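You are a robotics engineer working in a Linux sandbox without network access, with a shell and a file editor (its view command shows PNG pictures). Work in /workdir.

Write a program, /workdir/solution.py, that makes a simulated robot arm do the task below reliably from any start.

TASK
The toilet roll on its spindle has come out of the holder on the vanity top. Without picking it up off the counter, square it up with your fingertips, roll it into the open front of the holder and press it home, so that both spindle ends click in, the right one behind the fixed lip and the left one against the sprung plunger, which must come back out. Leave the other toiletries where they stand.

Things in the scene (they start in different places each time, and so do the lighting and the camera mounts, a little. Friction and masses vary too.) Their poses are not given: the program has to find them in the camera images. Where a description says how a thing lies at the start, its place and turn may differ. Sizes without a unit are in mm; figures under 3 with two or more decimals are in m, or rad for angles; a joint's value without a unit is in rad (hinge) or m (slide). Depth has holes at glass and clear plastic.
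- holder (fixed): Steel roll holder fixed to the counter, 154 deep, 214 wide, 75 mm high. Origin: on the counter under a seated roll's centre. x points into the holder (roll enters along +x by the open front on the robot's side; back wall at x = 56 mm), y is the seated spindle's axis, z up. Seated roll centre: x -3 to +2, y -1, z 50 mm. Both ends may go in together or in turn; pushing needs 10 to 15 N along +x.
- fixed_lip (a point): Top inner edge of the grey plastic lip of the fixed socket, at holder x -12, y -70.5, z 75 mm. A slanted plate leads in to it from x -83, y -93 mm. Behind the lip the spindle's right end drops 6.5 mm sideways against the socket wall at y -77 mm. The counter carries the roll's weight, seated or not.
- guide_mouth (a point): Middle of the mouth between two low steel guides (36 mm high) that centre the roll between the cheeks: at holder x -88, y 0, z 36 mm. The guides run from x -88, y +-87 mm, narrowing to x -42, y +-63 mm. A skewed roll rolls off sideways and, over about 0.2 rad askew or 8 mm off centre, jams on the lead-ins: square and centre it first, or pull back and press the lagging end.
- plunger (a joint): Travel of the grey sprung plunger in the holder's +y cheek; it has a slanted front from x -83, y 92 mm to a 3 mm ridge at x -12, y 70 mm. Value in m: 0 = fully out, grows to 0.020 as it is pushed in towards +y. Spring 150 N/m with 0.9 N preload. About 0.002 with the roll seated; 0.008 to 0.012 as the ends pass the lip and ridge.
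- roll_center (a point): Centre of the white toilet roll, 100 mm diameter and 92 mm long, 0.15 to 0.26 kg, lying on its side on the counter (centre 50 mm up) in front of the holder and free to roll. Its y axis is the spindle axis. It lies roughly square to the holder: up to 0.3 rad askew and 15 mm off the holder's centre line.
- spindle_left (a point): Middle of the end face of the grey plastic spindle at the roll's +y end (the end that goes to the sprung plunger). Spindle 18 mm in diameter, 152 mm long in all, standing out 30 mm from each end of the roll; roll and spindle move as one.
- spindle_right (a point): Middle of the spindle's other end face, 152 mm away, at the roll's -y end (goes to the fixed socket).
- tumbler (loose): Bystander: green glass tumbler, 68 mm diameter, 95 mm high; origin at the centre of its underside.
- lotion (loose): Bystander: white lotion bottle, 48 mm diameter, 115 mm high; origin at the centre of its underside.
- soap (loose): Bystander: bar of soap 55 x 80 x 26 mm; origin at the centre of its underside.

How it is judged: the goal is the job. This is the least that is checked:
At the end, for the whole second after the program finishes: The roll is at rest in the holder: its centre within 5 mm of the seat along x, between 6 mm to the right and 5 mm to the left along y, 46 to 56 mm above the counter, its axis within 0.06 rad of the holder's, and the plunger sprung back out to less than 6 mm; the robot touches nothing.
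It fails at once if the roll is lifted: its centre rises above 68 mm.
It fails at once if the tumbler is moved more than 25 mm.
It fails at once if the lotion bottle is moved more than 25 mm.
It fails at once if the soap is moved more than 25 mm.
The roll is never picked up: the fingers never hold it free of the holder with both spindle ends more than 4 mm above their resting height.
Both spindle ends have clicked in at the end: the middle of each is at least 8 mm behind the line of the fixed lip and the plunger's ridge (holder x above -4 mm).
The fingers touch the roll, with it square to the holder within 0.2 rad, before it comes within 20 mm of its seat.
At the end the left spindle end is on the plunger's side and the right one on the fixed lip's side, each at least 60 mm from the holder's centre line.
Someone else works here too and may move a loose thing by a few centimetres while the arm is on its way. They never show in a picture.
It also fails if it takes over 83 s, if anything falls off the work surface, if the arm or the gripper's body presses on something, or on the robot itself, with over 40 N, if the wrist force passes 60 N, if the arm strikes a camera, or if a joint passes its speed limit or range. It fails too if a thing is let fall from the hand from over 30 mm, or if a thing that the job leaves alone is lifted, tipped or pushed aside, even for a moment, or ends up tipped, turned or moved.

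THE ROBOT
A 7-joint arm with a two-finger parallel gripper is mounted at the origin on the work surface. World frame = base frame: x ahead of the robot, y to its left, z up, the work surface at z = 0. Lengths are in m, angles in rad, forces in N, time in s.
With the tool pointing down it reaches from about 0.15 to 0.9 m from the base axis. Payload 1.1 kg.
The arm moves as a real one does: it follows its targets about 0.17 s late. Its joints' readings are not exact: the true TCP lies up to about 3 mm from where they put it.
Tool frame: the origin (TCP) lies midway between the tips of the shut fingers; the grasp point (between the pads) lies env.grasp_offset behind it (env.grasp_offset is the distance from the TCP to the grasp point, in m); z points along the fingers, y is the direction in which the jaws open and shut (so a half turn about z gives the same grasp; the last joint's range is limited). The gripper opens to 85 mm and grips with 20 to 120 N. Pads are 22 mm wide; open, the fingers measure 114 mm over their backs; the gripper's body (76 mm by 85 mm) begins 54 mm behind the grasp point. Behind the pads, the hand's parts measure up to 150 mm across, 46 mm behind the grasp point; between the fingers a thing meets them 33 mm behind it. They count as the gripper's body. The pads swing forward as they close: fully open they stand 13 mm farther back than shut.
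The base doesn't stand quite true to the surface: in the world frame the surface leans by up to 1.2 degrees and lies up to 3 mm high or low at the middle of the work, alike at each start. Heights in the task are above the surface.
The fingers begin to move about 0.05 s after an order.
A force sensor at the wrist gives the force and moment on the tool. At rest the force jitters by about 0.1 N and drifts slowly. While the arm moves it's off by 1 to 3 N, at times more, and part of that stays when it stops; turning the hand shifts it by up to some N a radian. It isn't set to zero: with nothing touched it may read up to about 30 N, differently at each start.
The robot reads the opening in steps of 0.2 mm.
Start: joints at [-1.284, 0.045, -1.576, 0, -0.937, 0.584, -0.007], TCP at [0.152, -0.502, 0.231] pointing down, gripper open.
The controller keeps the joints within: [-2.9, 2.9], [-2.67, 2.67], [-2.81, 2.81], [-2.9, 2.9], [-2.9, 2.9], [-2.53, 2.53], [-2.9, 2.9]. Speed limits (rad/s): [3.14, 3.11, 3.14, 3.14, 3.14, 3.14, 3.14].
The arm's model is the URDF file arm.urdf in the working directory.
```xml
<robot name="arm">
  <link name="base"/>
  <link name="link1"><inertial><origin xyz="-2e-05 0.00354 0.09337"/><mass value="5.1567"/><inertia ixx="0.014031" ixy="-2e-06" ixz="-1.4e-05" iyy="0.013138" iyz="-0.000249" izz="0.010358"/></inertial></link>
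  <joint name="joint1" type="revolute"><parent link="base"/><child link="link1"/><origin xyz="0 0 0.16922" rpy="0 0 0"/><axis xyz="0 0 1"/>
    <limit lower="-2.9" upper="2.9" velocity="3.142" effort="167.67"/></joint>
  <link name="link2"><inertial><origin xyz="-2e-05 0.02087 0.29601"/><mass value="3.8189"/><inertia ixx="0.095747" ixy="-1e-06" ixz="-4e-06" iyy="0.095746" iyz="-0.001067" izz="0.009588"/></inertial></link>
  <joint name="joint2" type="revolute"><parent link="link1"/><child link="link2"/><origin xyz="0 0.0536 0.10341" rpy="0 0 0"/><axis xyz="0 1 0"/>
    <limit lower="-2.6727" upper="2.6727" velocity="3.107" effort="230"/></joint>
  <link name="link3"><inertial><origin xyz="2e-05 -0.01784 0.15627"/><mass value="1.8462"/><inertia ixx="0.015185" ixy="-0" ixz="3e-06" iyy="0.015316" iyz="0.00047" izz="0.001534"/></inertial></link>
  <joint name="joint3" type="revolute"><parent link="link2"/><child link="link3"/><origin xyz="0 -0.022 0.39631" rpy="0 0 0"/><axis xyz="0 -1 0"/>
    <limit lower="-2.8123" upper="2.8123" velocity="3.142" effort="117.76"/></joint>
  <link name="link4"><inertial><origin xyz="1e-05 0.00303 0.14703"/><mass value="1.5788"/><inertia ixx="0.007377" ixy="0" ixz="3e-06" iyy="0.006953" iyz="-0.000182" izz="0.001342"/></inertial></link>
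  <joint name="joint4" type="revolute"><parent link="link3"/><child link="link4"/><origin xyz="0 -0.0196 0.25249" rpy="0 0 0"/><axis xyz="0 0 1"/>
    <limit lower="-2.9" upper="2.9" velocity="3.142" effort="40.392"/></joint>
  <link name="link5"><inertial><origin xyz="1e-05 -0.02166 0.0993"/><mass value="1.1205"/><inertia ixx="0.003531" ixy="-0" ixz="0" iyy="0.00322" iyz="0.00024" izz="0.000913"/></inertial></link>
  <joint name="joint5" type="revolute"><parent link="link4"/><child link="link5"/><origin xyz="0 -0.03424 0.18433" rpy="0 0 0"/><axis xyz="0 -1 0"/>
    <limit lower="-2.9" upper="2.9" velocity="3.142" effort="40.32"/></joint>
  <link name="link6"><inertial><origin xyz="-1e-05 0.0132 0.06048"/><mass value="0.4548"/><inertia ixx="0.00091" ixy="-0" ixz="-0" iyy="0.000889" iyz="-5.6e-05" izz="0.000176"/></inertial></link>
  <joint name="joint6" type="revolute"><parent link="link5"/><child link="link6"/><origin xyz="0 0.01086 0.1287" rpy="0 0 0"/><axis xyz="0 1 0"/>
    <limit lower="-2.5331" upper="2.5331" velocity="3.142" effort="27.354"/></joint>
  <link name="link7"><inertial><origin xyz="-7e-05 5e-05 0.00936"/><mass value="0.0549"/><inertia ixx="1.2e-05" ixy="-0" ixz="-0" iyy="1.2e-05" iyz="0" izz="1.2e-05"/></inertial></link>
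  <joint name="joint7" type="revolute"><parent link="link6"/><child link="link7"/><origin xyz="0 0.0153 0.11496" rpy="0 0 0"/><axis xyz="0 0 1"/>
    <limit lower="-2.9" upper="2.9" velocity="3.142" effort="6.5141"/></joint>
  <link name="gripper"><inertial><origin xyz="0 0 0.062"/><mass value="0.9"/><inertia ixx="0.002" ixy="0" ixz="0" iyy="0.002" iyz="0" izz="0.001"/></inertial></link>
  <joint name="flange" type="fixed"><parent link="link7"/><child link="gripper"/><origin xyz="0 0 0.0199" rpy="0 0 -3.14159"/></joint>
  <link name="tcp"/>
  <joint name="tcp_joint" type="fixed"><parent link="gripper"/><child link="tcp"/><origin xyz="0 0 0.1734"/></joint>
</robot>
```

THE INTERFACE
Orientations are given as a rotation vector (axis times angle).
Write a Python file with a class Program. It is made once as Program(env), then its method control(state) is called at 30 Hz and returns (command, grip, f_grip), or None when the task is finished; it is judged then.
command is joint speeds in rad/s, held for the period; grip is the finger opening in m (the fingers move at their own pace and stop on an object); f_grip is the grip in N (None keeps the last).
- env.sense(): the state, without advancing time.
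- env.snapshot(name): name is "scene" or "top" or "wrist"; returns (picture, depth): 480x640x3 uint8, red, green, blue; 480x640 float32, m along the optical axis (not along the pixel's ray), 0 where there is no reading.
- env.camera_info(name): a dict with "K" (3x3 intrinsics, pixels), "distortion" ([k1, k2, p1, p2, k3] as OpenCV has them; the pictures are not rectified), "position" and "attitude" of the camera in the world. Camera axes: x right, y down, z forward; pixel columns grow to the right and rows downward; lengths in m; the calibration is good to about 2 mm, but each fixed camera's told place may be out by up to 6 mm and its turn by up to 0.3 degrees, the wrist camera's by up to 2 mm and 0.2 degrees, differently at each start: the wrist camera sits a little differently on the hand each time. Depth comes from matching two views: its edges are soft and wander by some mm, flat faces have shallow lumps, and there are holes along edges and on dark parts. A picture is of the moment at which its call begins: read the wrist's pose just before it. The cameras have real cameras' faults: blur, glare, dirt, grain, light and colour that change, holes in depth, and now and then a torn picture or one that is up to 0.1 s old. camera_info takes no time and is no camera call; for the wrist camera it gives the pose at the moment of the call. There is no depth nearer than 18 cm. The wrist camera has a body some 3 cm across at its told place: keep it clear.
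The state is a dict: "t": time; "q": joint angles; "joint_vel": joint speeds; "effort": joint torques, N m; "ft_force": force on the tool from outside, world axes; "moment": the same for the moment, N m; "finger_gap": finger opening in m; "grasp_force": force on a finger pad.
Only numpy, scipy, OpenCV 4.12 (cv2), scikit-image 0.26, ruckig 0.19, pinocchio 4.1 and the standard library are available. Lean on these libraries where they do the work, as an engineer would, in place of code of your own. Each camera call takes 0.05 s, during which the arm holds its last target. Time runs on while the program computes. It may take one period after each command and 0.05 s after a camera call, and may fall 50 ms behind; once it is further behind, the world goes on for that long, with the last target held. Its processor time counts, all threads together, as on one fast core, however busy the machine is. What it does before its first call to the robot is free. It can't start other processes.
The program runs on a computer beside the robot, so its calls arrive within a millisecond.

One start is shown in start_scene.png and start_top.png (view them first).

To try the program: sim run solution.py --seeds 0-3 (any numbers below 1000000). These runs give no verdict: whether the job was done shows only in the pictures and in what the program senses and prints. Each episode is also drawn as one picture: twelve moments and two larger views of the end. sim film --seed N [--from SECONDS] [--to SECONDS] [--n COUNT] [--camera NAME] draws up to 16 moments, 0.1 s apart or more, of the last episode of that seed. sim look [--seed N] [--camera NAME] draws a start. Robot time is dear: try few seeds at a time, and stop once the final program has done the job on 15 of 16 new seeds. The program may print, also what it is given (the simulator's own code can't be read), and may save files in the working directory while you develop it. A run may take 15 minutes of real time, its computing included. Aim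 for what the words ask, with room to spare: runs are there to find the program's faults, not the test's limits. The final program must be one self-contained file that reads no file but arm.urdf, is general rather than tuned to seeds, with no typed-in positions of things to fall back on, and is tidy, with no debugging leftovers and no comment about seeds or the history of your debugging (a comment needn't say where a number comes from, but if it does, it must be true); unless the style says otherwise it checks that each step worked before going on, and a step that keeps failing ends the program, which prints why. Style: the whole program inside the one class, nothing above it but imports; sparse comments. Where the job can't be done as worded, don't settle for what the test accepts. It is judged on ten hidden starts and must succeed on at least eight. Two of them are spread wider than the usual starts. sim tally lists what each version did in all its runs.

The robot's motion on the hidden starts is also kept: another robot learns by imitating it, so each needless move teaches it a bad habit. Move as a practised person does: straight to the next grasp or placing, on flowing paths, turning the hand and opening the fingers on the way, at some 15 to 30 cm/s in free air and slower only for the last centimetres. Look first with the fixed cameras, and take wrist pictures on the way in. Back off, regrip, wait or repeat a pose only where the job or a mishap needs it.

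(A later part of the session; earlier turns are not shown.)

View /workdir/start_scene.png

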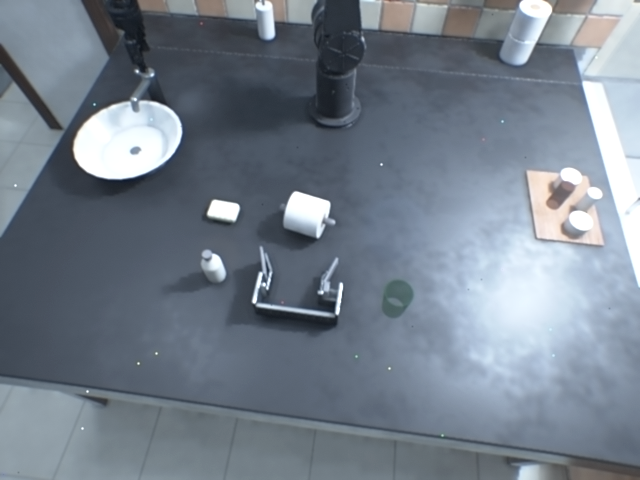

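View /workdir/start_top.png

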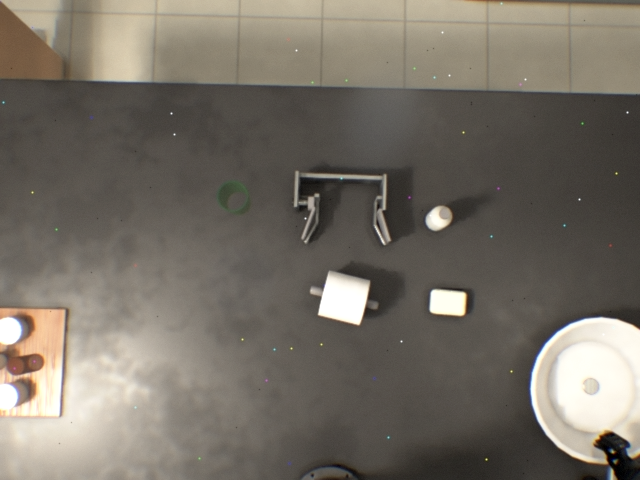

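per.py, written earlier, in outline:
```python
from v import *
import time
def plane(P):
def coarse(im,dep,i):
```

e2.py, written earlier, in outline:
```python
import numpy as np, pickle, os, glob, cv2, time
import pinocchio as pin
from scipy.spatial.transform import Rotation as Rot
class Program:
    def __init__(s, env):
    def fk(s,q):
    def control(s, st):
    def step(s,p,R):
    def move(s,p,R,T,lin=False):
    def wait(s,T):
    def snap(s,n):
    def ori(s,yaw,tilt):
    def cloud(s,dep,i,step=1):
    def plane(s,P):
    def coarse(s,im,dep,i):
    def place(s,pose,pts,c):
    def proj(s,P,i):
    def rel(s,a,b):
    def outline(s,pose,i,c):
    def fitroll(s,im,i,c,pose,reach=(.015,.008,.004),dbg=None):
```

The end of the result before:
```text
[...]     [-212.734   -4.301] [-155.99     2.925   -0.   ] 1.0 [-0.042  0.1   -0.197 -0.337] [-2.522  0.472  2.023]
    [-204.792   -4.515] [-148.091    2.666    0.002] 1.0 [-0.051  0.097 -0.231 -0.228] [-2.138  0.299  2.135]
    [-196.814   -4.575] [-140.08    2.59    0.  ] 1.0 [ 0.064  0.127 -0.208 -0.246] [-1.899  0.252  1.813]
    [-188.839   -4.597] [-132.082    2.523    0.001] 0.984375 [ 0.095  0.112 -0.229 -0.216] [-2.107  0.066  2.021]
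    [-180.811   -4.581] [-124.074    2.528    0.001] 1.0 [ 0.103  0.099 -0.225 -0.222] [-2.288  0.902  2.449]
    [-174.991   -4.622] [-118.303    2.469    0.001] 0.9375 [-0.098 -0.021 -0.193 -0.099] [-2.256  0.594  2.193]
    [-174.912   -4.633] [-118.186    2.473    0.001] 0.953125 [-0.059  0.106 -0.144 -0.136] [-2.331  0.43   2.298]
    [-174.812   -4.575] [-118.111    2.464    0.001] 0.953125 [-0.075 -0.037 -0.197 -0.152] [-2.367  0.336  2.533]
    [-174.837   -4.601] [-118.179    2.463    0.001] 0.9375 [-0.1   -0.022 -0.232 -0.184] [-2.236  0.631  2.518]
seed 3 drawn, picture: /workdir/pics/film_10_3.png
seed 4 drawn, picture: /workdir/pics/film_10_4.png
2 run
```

```bash
cd /workdir; cat > v3.py <<'E'
from per import *
import e2
s=e2.Program(None)
rows=[];r2=[]
for f in sorted(glob.glob('data/p_*.pkl')):
    log,pics=pickle.load(open(f,'rb')); ct,hp,rp=s.coarse(*pics[0][1:4]); o=[]
    for k,p in enumerate(pics[1:],1):
        c=s.plane(s.cloud(p[2],p[3],4)); dbg=p[1][...,::-1].copy(); rp,q=s.fitroll(p[1],p[3],c,rp,dbg=dbg); print(k,c.round(4),c@[.5,0,1],q,s.res.round(2))
        if k in(1,2): r2.append(rect(p[1],p[3],c,hp,.075))
        if k in (2,9,15): o.append(dbg)
    rows.append(np.hstack(o))
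cv2.imwrite('a.png',np.vstack(rows)); cv2.imwrite('b.png',np.vstack([np.hstack(r2[:2]),np.hstack(r2[2:])]))
E
python v3.py
```

View /workdir/a.png

View /workdir/b.png

```text
1 [ 0.0094  0.0012 -0.0103] -0.005595926973627717 0.46875 [ 0.02 -1.07 -0.02  0.37]
2 [ 0.0085  0.0004 -0.0104] -0.006130664099732281 1.0 [0.29 0.23 0.41 0.31]
3 [ 0.0078 -0.0004 -0.0103] -0.006437450723017976 1.0 [ 0.    0.03 -0.    0.01]
4 [ 0.0079 -0.0003 -0.0103] -0.0063828746199436175 0.984375 [0.51 0.5  0.14 0.17]
5 [ 0.008  -0.0003 -0.0103] -0.006325806372049322 0.984375 [0.23 0.31 0.04 0.07]
6 [ 0.0081 -0.0003 -0.0103] -0.006272912798232106 1.0 [ 0.16  0.25 -0.01  0.  ]
7 [ 0.0083 -0.0002 -0.0104] -0.006233602189902102 1.0 [ 0.14  0.32 -0.02 -0.01]
8 [ 0.0082 -0.0002 -0.0103] -0.006194839615332975 1.0 [0.14 0.3  0.04 0.07]
9 [ 0.0083 -0.0001 -0.0103] -0.006137158232075777 1.0 [0.28 0.31 0.05 0.13]
10 [ 0.0082 -0.0001 -0.0102] -0.006095605099734428 1.0 [ 0.18  0.32 -0.01  0.03]
11 [ 0.0084 -0.0001 -0.0102] -0.006058068032623546 1.0 [0.14 0.27 0.   0.08]
12 [ 0.0085 -0.0001 -0.0103] -0.006017851708769763 1.0 [0.28 0.29 0.12 0.12]
13 [ 0.0083 -0.     -0.0101] -0.005966669619939356 1.0 [0.28 0.28 0.12 0.1 ]
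14 [ 0.0084  0.     -0.0101] -0.005925022177887823 1.0 [ 0.29  0.27 -0.02  0.09]
15 [ 0.0086  0.0001 -0.0102] -0.0059278968106154925 0.953125 [0.1  0.14 0.15 0.1 ]
16 [ 0.0084  0.0001 -0.0101] -0.005873338583196825 0.953125 [ 0.11  0.12  0.03 -0.04]
17 [ 0.0086 -0.     -0.0102] -0.0059101083669024345 0.953125 [0.13 0.11 0.11 0.1 ]
18 [ 0.0084  0.0001 -0.0101] -0.005908367727627509 0.953125 [0.1  0.13 0.12 0.11]
1 [ 0.0101  0.0022 -0.0097] -0.004642031583298029 0.390625 [0.08 3.32 0.67 0.27]
2 [ 0.0105  0.0022 -0.01  ] -0.0047127643146739435 1.0 [0.27 0.24 0.56 0.49]
3 [ 0.0114  0.0017 -0.0095] -0.003833333870726899 1.0 [0.42 0.22 0.48 0.57]
4 [ 0.0112  0.0017 -0.0094] -0.003845158529942721 0.734375 [1.26 0.32 0.59 0.69]
5 [ 0.0112  0.0016 -0.0094] -0.003864567585351055 0.8125 [1.02 0.27 0.5  0.65]
6 [ 0.0112  0.0016 -0.0095] -0.0038639203523564295 0.953125 [0.79 0.22 0.59 0.55]
7 [ 0.011   0.0015 -0.0094] -0.003869220715791497 0.96875 [0.7  0.2  0.56 0.54]
8 [ 0.0112  0.0016 -0.0095] -0.003869383427466932 0.953125 [0.54 0.26 0.58 0.56]
9 [ 0.0111  0.0015 -0.0094] -0.0038683409841805683 0.921875 [0.55 0.3  0.53 0.56]
10 [ 0.0111  0.0014 -0.0095] -0.0038866530174782215 0.984375 [0.54 0.35 0.57 0.52]
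11 [ 0.011   0.0015 -0.0094] -0.003877138560734153 0.984375 [0.56 0.36 0.63 0.53]
12 [ 0.0113  0.0015 -0.0095] -0.003890881226190579 0.953125 [0.73 0.35 0.59 0.59]
13 [ 0.0109  0.0015 -0.0093] -0.003864403658326657 0.96875 [0.73 0.28 0.64 0.63]
14 [ 0.0109  0.0015 -0.0093] -0.0038848811785351066 0.953125 [0.74 0.35 0.69 0.68]
15 [ 0.0109  0.0015 -0.0093] -0.003880626184816407 1.0 [0.55 0.31 0.61 0.66]
16 [ 0.0108  0.0015 -0.0093] -0.003869816966743965 0.984375 [0.54 0.24 0.59 0.61]
17 [ 0.0109  0.0015 -0.0093] -0.0038635733705883347 0.984375 [0.42 0.33 0.67 0.56]
18 [ 0.011   0.0015 -0.0094] -0.0038787539170617317 1.0 [0.48 0.26 0.7  0.6 ]
```

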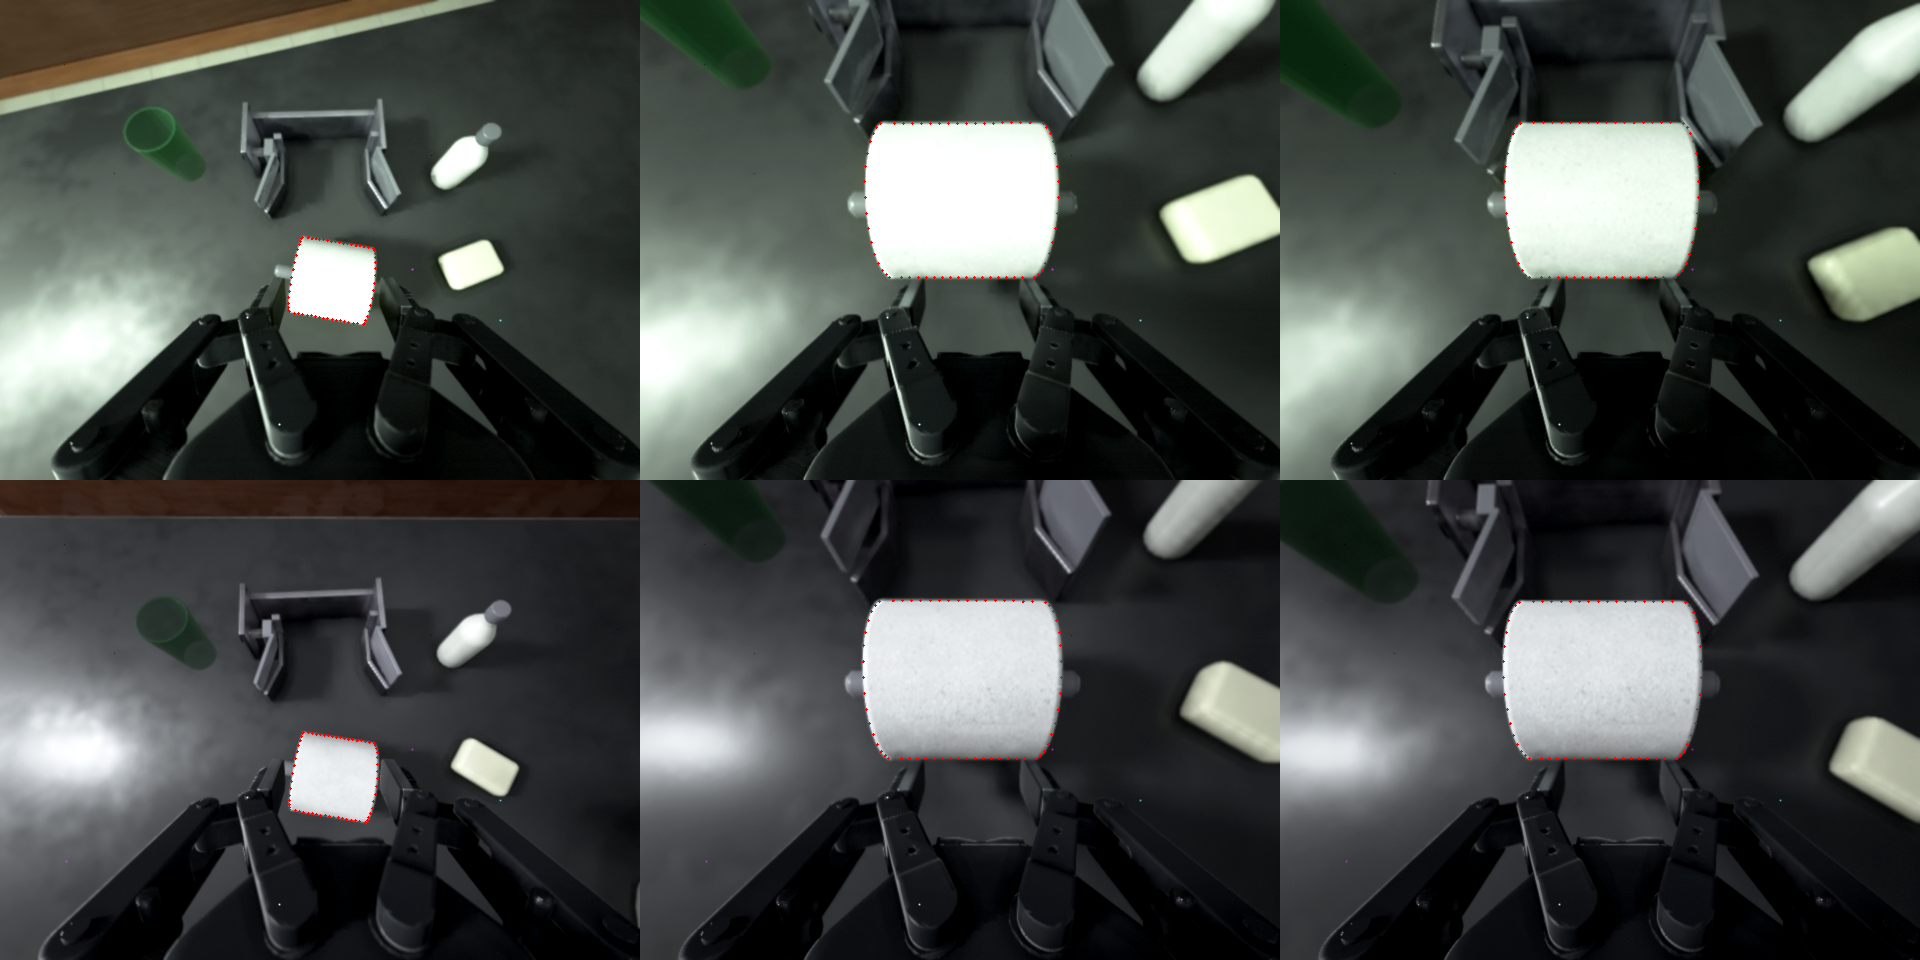

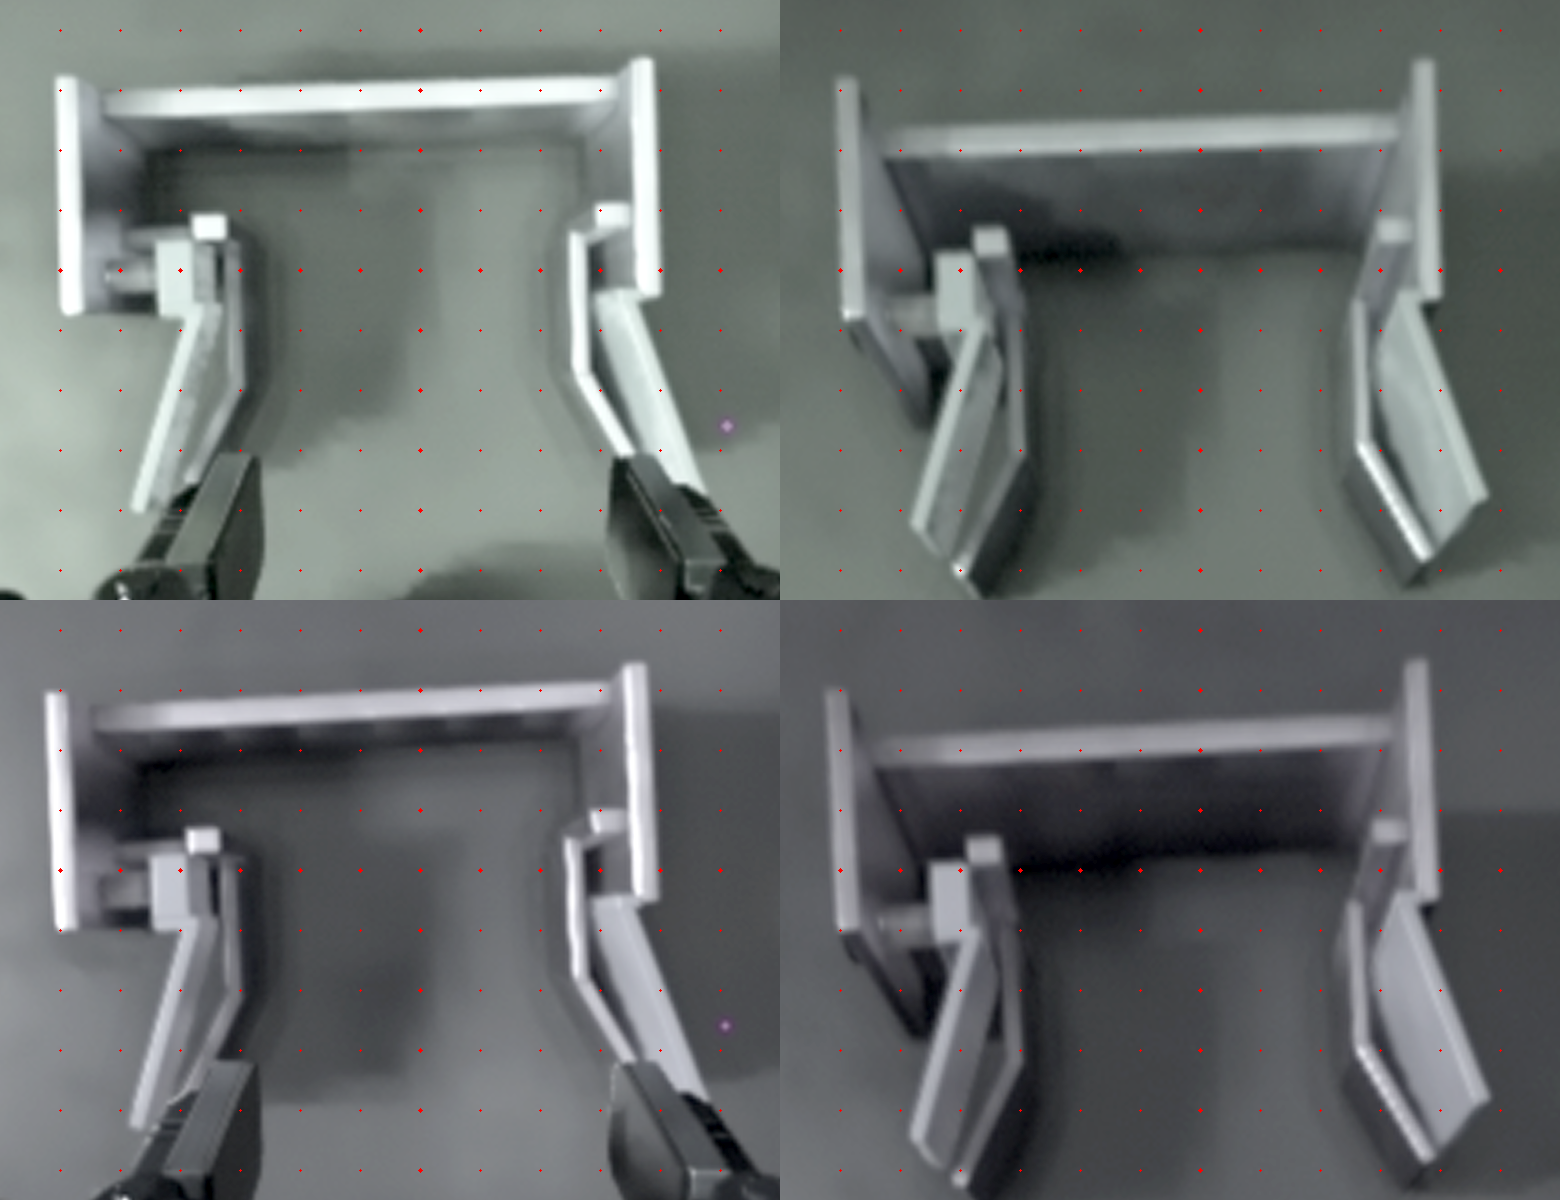

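```bash
cd /workdir; cat > cal.py <<'E'
from per import *
import e2
from scipy.optimize import least_squares
np.set_printoptions(precision=2,suppress=True,linewidth=200)
s=e2.Program(None)
# x0,y0,x1,y1,z,width
S=np.array([[-14,-81,66,-81,75,8],[-14,111,66,111,75,8],[61,-70,61,100,60,10],[-14,-74,-82,-95.5,75,6],[-16,73.8,-82,94.3,68,5],[-44,-64,-86,-86,36,4],[-44,64,-86,86,36,4],[-40,-63,0,-63,36,4],[-40,63,0,63,36,4],[-12,79,10,79,68,12],[15,67,15,76,70,8],[15,-67,15,-76,70,8]],float)
def model(S):
    P=[];T=[]
    for x0,y0,x1,y1,z,w in S:
        t=np.array([x1-x0,y1-y0,0]);t/=np.linalg.norm(t); n=np.array([-t[1],t[0],0])
        for sd in(-1,1): P.append(np.linspace([x0,y0,z],[x1,y1,z],10)[1:-1]+sd*n*w/2); T.append(np.tile(sd*n,(8,1)))
    return np.vstack(P)/1e3,np.vstack(T)
views=[]
for f in sorted(glob.glob('data/p_*.pkl')):
    log,pics=pickle.load(open(f,'rb')); ct,hp,rp=s.coarse(*pics[0][1:4])
    for k in (1,2,17):
        p=pics[k]; c=s.plane(s.cloud(p[2],p[3],4)); G=cv2.GaussianBlur(np.sqrt(cv2.cvtColor(p[1],cv2.COLOR_RGB2GRAY).astype('f')),(0,0),.6)
        views.append([G,p[3],c,hp.copy(),p[1]])
def prof(v,S,L):
    G,i,c,hp,_=v; P,N=model(S); k=np.arange(-L,L+.01,.25)
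    uv=s.proj(s.place(hp,P[:,None]+N[:,None]*k[:,None]/1e3,c),i).astype('f')
    g=-np.gradient(cv2.GaussianBlur(cv2.remap(G,uv,None,cv2.INTER_CUBIC,borderMode=cv2.BORDER_REPLICATE),(9,1),2),axis=1)*4
    return P,N,k,g
for v in views:
    P,N,k,g=prof(v,S,25); J=np.c_[N[:,:2],(P[:,0]*N[:,1]-P[:,1]*N[:,0])*1e3]
    D=np.stack(np.meshgrid(np.arange(-12,13),np.arange(-12,13),np.arange(-.06,.061,.01)),-1).reshape(-1,3)
    sc=np.clip(g,-.5,.5)[np.arange(len(P)),np.clip(((D@J.T+25)*4).round().astype(int),0,200)].mean(1); d=D[sc.argmax()]; print(d,sc.max())
    v[3]=np.r_[s.place(v[3],[d[0]/1e3,d[1]/1e3,0],v[2])[:2],v[3][2]+d[2]]
S0=S.copy()
def mk(x):
    S=S0.copy(); a=x[:3*len(S)].reshape(-1,3); t=S[:,2:4]-S[:,:2]; t/=np.linalg.norm(t,axis=1)[:,None]; n=t[:,::-1]*[-1,1]
    S[:,:2]+=n*a[:,:1];S[:,2:4]+=n*a[:,:1];S[:,4]+=a[:,1];S[:,5]+=a[:,2]; return S
x=np.r_[np.zeros(3*len(S)),np.concatenate([v[3] for v in views])*1e3]
for L in (3.5,3,2,2):
    obs=[]
    for v in views:
        P,N,k,g=prof(v,S,L); Q=P+N*k[g.argmax(1)][:,None]/1e3; uv=s.proj(s.place(v[3],Q,v[2]),v[1]); t=s.proj(s.place(v[3],Q+1e-3*np.cross(N,[0,0,1]),v[2]),v[1])-uv
        obs.append((uv,t[:,::-1]*[1,-1]/np.linalg.norm(t,axis=1)[:,None],np.clip(g.max(1)/.3,0,1)*(uv[:,1]>3)))
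    def F(x):
        P,N=model(mk(x)); H=x[3*len(S):].reshape(-1,3)/1e3
        return np.concatenate([((s.proj(s.place(h,P,v[2]),v[1])-o[0])*o[1]).sum(1)*o[2] for h,v,o in zip(H,views,obs)]+[x[:3*len(S)]*.1,x[[0,9]]*3])
    r=least_squares(F,x,loss='soft_l1',f_scale=.3); x=r.x; S=mk(x)
    for v,h in zip(views,x[3*len(S):].reshape(-1,3)/1e3): v[3]=h
print(S,x[3*len(S):].reshape(-1,3),np.std(r.fun))
o=[]
for v in views:
    im=cv2.resize((255*(v[4][:330,150:490,::-1]/255)**.6).astype(np.uint8),None,fx=2,fy=2,interpolation=cv2.INTER_CUBIC)
    for p in (s.proj(s.place(v[3],model(S)[0],v[2]),v[1])-[150,0])*2+.5: cv2.circle(im,tuple(p.round().astype(int)),0,(0,0,255),-1)
    o.append(im)
cv2.imwrite('a.png',np.vstack([np.hstack(o[:3]),np.hstack(o[3:])]))
t=np.array([l[0]['t'] for l in log]); p=np.array([l[1][0] for l in log]); pr=np.array([l[2][0] for l in log])
print(np.c_[t[1:],np.diff(p[:,0])/np.diff(t)*1e3,(pr-p)[1:]*1e3][262:290])
E
python cal.py
```

View /workdir/a.png

```text
[3.   4.   0.02] 0.33188692
[-1.    4.    0.04] 0.34115243
[2.   4.   0.06] 0.21152322
[0.   6.   0.05] 0.30882517
[-2.    6.    0.06] 0.30596486
[2.   6.   0.06] 0.21302398
[[-14.   -81.04  66.   -81.04  72.69   7.88]
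 [-14.   112.39  66.   112.39  75.11   7.5 ]
 [ 63.13 -70.    63.13 100.    53.52  10.12]
 [-14.01 -73.96 -82.01 -95.46  74.21   6.23]
 [-15.73  74.66 -81.73  95.16  68.03   5.62]
 [-42.32 -67.21 -84.32 -89.21  33.88   6.56]
 [-42.36  67.13 -84.36  89.13  35.11   5.57]
 [-40.   -64.94   0.   -64.94  36.49   5.56]
 [-40.    65.08   0.    65.08  39.79   6.05]
 [-12.    79.57  10.    79.57  68.79  12.73]
 [ 16.49  67.    16.49  76.    66.86   9.59]
 [ 16.47 -67.    16.47 -76.    66.96   8.36]] [[ 684.08    5.85 -252.08]
 [ 683.68    5.53 -251.96]
 [ 684.22    3.57 -252.48]
 [ 671.74  -56.1    47.76]
 [ 673.18  -56.47   48.69]
 [ 673.85  -58.37   48.53]] 0.32509771528329473
[[ 9.18 30.65  4.    0.33 -0.71]
 [ 9.21 26.79  4.44  0.29 -0.67]
 [ 9.24 26.94  4.88  0.26 -0.61]
 [ 9.28 31.13  5.17  0.27 -0.63]
 [ 9.31 33.91  5.38  0.27 -0.63]
 [ 9.39 36.23  3.69  0.29 -0.7 ]
 [ 9.43 31.83  3.96  0.32 -0.71]
 [ 9.46 27.04  4.4   0.28 -0.69]
 [ 9.49 26.87  4.83  0.25 -0.64]
 [ 9.53 29.54  5.18  0.25 -0.61]
 [ 9.56 34.02  5.38  0.23 -0.62]
 [ 9.64 36.75  3.65  0.28 -0.72]
 [ 9.68 28.07  4.05  0.23 -0.66]
 [ 9.71 24.71  4.56  0.13 -0.58]
 [ 9.74 26.51  5.01  0.05 -0.54]
 [ 9.78 28.73  5.38  0.01 -0.49]
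 [ 9.81 33.84  5.59  0.04 -0.47]
 [ 9.89 37.42  3.8   0.13 -0.6 ]
 [ 9.93 31.63  4.08  0.15 -0.61]
 [ 9.96 28.55  4.47  0.15 -0.63]
 [ 9.99 27.79  4.87  0.15 -0.61]
 [10.03 29.19  5.23  0.14 -0.56]
 [10.06 34.38  5.42  0.15 -0.59]
 [10.14 36.34  3.72  0.21 -0.66]
 [10.18 31.63  4.    0.23 -0.66]
 [10.21 27.42  4.42  0.22 -0.65]
 [10.24 27.04  4.85  0.19 -0.61]
 [10.28 29.36  5.21  0.18 -0.58]]
```

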